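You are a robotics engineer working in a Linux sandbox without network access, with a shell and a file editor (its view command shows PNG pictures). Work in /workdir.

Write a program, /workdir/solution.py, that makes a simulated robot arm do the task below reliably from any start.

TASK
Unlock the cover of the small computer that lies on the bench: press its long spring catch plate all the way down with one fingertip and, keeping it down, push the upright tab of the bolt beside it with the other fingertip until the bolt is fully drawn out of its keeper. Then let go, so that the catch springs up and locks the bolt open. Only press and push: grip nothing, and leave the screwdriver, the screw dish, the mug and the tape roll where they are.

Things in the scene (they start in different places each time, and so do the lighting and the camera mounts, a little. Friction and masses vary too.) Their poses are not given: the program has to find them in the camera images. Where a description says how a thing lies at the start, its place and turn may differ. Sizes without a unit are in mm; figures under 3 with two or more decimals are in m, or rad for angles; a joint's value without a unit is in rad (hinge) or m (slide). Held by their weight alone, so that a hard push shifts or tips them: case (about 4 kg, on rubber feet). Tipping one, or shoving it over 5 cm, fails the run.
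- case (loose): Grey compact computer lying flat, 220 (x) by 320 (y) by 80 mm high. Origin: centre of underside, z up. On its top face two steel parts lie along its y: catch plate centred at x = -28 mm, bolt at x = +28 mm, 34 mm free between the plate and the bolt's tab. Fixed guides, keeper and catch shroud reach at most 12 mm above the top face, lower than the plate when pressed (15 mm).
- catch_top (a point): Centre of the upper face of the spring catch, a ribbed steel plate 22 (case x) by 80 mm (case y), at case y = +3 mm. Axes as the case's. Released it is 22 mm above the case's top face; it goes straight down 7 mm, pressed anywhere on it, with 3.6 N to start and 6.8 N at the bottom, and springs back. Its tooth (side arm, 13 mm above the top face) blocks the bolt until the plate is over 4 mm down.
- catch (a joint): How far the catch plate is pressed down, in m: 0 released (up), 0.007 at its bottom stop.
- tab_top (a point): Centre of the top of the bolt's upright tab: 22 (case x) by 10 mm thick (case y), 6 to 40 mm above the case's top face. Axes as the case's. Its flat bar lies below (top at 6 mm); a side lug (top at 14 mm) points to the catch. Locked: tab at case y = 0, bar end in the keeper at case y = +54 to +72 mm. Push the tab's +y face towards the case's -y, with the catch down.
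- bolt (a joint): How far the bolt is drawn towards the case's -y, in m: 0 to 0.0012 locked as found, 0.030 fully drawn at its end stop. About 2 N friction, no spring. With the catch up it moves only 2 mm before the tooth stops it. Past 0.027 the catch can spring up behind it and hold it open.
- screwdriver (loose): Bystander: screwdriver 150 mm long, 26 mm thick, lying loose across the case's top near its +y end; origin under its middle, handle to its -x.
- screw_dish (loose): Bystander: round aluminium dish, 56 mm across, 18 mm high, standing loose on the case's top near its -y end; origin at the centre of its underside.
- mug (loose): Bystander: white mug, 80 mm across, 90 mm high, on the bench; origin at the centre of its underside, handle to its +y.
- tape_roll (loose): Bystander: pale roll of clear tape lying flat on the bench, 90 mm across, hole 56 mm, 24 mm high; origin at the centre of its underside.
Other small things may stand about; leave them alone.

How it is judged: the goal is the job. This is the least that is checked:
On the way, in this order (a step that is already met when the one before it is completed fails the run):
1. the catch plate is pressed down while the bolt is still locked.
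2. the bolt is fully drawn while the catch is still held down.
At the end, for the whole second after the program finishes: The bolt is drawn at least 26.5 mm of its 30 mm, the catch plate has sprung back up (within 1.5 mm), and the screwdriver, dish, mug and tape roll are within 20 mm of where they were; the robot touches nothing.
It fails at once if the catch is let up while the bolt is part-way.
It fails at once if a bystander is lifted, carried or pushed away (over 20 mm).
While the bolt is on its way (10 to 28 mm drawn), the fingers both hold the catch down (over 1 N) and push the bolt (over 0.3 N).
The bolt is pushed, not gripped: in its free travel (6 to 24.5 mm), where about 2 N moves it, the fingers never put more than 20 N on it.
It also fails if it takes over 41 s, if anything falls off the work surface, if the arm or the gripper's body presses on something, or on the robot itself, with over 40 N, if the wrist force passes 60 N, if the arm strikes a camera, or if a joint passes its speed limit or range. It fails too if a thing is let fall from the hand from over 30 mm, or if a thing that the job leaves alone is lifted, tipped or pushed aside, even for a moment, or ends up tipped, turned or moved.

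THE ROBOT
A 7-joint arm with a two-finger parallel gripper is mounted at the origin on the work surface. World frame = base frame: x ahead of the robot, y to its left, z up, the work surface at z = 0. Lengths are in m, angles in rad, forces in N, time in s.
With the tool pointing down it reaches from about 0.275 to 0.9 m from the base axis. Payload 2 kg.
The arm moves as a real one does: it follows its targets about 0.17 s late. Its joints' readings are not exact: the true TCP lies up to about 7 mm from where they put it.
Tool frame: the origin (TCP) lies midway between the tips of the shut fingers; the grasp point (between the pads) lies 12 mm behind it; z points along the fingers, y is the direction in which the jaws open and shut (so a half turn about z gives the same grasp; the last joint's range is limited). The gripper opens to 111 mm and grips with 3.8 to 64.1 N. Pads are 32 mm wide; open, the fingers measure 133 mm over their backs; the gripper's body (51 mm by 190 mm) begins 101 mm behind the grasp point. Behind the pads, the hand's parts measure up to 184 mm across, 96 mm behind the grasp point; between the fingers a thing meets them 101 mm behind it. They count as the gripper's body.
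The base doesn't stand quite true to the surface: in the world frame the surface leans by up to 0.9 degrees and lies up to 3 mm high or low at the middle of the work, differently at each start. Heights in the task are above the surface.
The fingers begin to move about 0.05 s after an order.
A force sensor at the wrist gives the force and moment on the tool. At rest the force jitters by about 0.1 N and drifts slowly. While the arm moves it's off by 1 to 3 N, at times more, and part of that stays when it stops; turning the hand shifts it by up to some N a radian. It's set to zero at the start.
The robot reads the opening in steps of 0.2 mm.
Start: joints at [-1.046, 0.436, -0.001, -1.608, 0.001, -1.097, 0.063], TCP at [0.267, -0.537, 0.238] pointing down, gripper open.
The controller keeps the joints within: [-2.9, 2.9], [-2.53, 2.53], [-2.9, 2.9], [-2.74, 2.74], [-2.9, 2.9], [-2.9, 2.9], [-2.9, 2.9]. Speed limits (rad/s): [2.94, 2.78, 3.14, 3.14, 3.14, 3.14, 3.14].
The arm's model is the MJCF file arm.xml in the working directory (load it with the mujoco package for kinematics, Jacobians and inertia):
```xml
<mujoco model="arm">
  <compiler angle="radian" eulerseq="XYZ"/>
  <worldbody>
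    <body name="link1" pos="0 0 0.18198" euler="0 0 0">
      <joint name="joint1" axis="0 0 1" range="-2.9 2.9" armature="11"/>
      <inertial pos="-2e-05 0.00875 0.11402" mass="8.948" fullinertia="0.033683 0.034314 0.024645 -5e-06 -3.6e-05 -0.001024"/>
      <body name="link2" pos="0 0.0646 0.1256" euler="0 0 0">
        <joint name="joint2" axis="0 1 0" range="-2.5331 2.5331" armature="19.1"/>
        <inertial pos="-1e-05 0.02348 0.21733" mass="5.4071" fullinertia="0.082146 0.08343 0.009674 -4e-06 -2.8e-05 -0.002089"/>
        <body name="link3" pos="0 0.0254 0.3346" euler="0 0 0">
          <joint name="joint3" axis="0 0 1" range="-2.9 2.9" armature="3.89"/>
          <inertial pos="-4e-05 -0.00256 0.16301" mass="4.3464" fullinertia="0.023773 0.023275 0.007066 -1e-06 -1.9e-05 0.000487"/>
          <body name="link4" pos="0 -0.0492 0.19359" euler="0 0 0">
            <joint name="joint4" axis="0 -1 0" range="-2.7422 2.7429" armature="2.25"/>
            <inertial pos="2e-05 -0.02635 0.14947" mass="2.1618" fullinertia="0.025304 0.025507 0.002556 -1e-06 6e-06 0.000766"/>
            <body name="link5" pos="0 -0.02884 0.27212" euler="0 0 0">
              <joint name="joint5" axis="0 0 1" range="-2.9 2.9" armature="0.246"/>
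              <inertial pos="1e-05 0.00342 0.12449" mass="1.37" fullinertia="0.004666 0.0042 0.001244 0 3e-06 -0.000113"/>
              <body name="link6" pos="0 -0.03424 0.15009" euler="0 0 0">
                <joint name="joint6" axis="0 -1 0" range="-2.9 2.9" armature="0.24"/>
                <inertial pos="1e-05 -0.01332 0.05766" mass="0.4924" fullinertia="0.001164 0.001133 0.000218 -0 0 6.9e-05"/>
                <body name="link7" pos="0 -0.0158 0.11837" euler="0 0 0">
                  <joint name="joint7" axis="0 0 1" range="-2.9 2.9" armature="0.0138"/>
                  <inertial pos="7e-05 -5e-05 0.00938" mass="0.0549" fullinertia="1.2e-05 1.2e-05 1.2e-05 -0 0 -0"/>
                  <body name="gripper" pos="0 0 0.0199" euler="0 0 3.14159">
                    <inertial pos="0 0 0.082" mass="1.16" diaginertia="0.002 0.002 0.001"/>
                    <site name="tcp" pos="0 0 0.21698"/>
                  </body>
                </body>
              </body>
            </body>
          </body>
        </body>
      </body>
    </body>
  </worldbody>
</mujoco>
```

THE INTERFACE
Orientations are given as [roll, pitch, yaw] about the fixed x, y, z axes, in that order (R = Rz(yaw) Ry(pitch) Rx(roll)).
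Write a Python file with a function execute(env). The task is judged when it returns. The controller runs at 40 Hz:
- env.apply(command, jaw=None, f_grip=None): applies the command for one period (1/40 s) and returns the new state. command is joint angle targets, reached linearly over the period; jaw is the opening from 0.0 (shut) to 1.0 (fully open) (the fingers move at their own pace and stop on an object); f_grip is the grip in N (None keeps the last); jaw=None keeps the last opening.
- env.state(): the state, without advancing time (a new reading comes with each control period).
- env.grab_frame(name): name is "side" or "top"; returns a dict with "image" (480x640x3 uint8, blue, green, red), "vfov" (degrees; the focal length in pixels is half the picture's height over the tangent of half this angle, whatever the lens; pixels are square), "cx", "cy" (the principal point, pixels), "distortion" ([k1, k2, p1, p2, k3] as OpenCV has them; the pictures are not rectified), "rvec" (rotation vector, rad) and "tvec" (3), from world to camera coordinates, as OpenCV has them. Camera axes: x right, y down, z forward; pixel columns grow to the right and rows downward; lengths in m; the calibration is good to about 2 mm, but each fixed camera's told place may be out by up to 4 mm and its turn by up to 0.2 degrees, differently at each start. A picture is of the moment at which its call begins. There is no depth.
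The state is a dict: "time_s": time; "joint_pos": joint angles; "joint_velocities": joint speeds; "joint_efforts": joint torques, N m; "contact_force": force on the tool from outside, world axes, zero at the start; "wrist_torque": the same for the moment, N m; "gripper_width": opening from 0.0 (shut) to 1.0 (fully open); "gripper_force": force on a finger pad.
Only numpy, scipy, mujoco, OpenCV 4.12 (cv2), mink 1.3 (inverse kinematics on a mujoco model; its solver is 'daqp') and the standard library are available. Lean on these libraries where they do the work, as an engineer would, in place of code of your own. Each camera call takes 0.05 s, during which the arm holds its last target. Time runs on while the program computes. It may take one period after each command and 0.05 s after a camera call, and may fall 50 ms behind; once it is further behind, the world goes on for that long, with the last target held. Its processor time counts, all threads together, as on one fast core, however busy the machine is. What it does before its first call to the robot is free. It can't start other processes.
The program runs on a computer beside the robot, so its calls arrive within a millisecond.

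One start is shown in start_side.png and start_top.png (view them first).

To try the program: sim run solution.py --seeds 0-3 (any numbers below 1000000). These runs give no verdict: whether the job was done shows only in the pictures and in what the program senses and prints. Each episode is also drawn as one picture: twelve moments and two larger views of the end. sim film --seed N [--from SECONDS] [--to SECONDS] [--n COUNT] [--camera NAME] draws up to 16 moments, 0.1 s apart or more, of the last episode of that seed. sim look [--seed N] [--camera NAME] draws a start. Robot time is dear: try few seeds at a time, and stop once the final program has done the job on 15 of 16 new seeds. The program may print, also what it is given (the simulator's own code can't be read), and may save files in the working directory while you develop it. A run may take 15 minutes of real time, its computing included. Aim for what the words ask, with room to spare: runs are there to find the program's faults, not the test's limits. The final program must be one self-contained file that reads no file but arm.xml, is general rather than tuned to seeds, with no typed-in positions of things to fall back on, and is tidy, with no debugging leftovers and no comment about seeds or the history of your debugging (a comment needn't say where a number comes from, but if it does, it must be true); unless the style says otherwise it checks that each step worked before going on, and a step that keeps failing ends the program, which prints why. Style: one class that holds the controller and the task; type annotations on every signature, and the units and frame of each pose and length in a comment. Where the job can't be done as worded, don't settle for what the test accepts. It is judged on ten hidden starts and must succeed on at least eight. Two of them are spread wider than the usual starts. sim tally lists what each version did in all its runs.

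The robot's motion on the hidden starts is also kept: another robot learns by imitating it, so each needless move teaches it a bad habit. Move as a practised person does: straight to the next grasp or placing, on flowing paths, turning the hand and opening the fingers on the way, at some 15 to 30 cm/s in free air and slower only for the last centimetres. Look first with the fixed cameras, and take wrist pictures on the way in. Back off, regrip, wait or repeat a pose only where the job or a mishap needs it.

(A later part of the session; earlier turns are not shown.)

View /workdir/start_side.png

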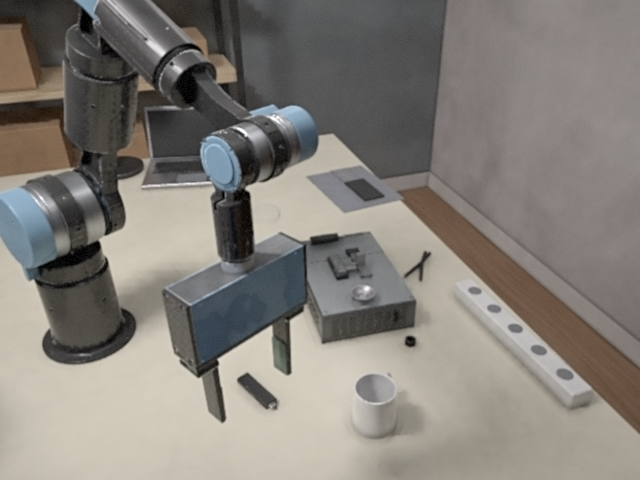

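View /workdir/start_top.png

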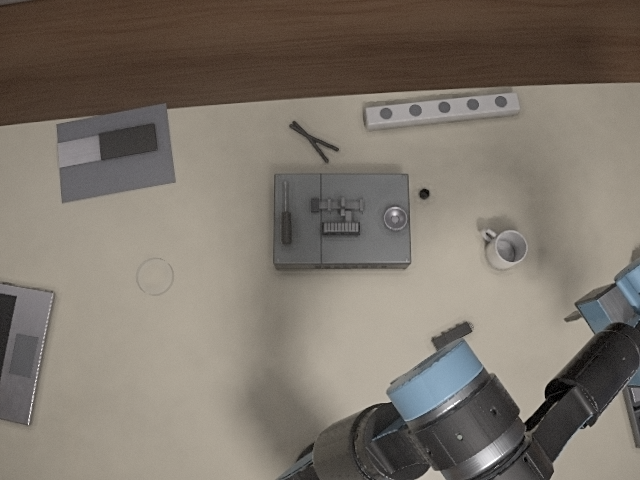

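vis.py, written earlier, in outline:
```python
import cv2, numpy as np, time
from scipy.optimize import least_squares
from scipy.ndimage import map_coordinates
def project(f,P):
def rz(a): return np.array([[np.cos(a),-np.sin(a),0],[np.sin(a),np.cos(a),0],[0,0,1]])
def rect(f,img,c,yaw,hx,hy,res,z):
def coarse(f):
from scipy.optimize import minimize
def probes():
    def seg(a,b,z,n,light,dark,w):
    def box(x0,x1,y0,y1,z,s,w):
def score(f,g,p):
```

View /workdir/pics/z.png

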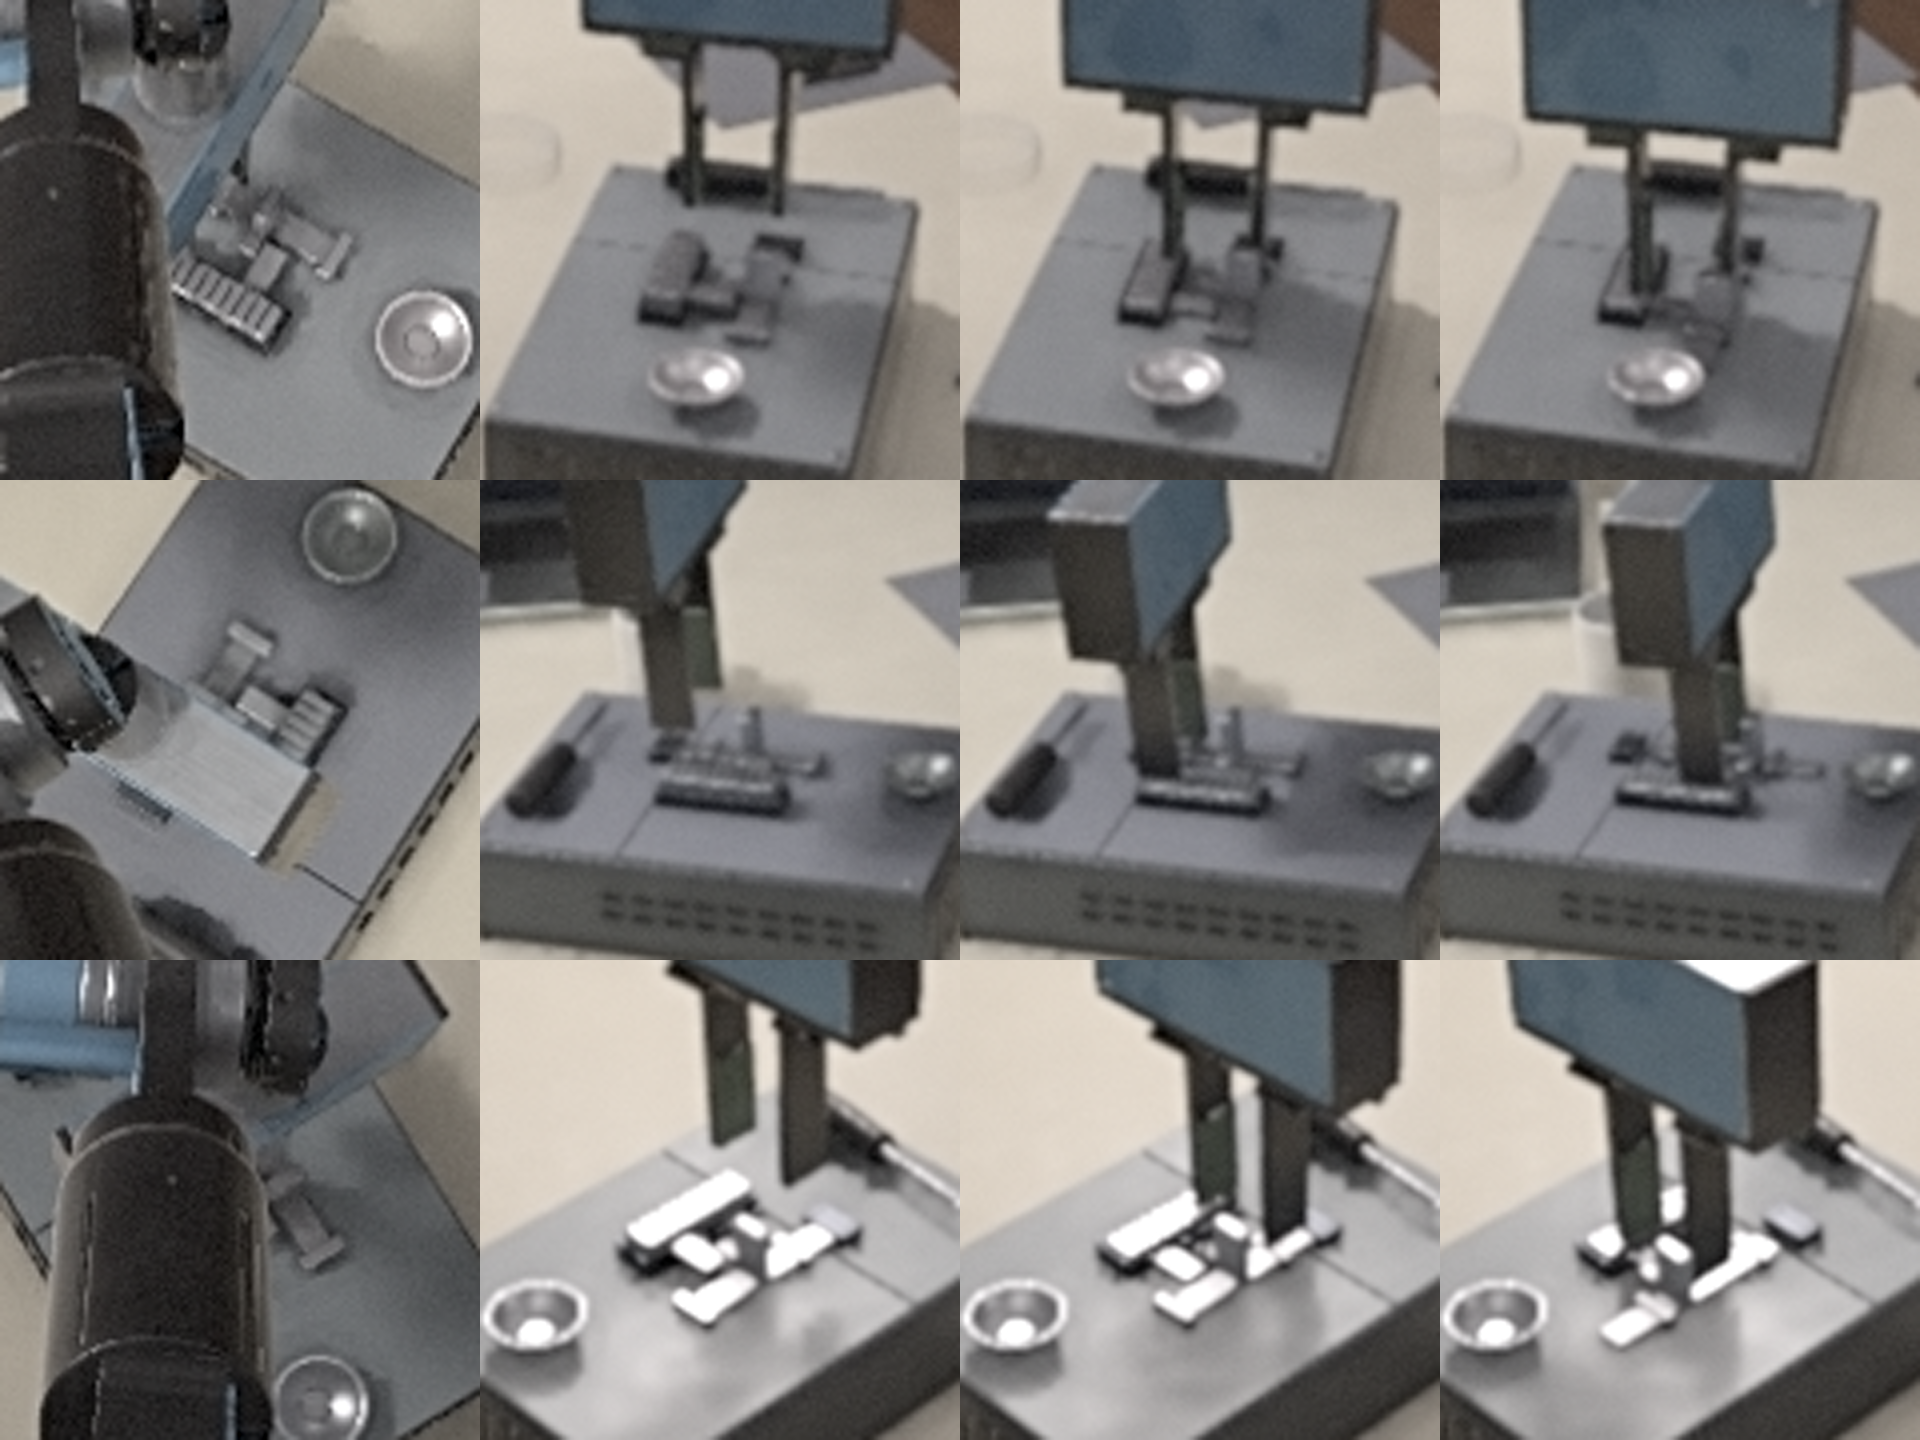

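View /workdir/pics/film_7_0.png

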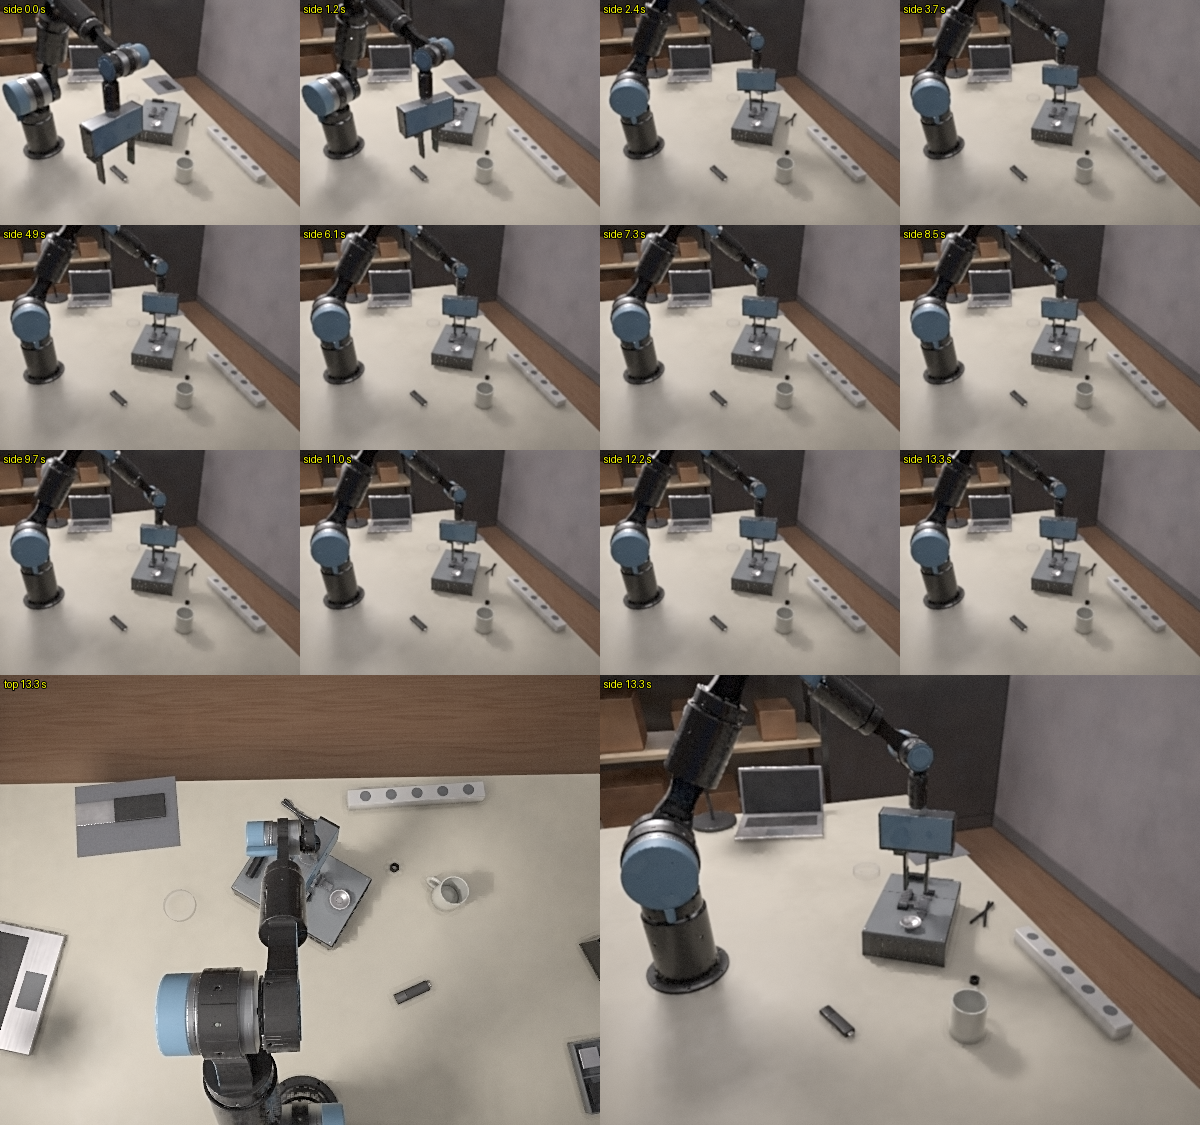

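```bash
cd /workdir; cat > ov.py <<'E'
import pickle,glob,numpy as np,cv2,mujoco,itertools
from vis import *
m=mujoco.MjModel.from_xml_path('arm.xml');d=mujoco.MjData(m)
def fk(q):
    d.qpos[:]=q;mujoco.mj_kinematics(m,d);return d.site_xpos[0].copy(),d.site_xmat[0].reshape(3,3).copy()
def box(x,y,z):
    V=np.array(list(itertools.product(x,y,z)))/1e3
    return [(V[i],V[j]) for i in range(8) for j in range(i) if bin(i^j).count('1')==1]
def draw(f,s,o,c,hw,k):
    u,v=project(f,c).astype(int);im=cv2.resize(cv2.getRectSubPix(f['image'],(2*hw+1,2*hw+1),(float(u),float(v))),None,fx=k,fy=k,interpolation=cv2.INTER_CUBIC)
    im=(255*(im/255)**.7).astype(np.uint8)
    p,R=fk(s['joint_pos']);w=s['gripper_width']*111/2
    E=[(p+R@a,p+R@b) for a,b in box((-25.5,25.5),(-95,95),(-113,-197))+box((-16,16),(w,w+6),(0,-100))+box((-16,16),(-w,-w-6),(0,-100))]
    if o: E+=[(rz(o[3])@a+[o[1],o[2],0],rz(o[3])@b+[o[1],o[2],0]) for a,b in box((-110,110),(-160,160),(0,80))]
    for a,b in E:
        A,B=((project(f,np.array([a,b]))-[u-hw,v-hw]+.5)*k-.5).round().astype(int);cv2.line(im,A,B,(0,0,255),1)
    return im
if __name__=='__main__':
  rows=[]
  for fn in sorted(glob.glob('data/e_*.pkl')):
    F,o,shots,log=pickle.load(open(fn,'rb'));s,fr=shots[0];p,R=fk(s['joint_pos'])
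    rows.append(np.vstack([draw(fr['side'],s,o,p+[0,0,.07],80,4),draw(fr['top'],s,o,p+[0,0,.15],80,4)]))
  cv2.imwrite('pics/z.png',np.hstack(rows))
  s=dict(joint_pos=[-1.0456, 0.4363, -0.001, -1.609, 0.001, -1.097, 0.063],gripper_width=1);p,R=fk(s['joint_pos'])
  f=F['side'];u,v=project(f,p+[0,0,.11]).astype(int)
  cv2.imwrite('pics/z2.png',np.hstack([draw(f,s,None,p+[0,0,.11],100,5),(255*(cv2.resize(f['image'][v-100:v+101,u-100:u+101],None,fx=5,fy=5,interpolation=cv2.INTER_CUBIC)/255)**.6).astype(np.uint8)]))
E
python ov.py
```

View /workdir/pics/z.png

View /workdir/pics/z2.png

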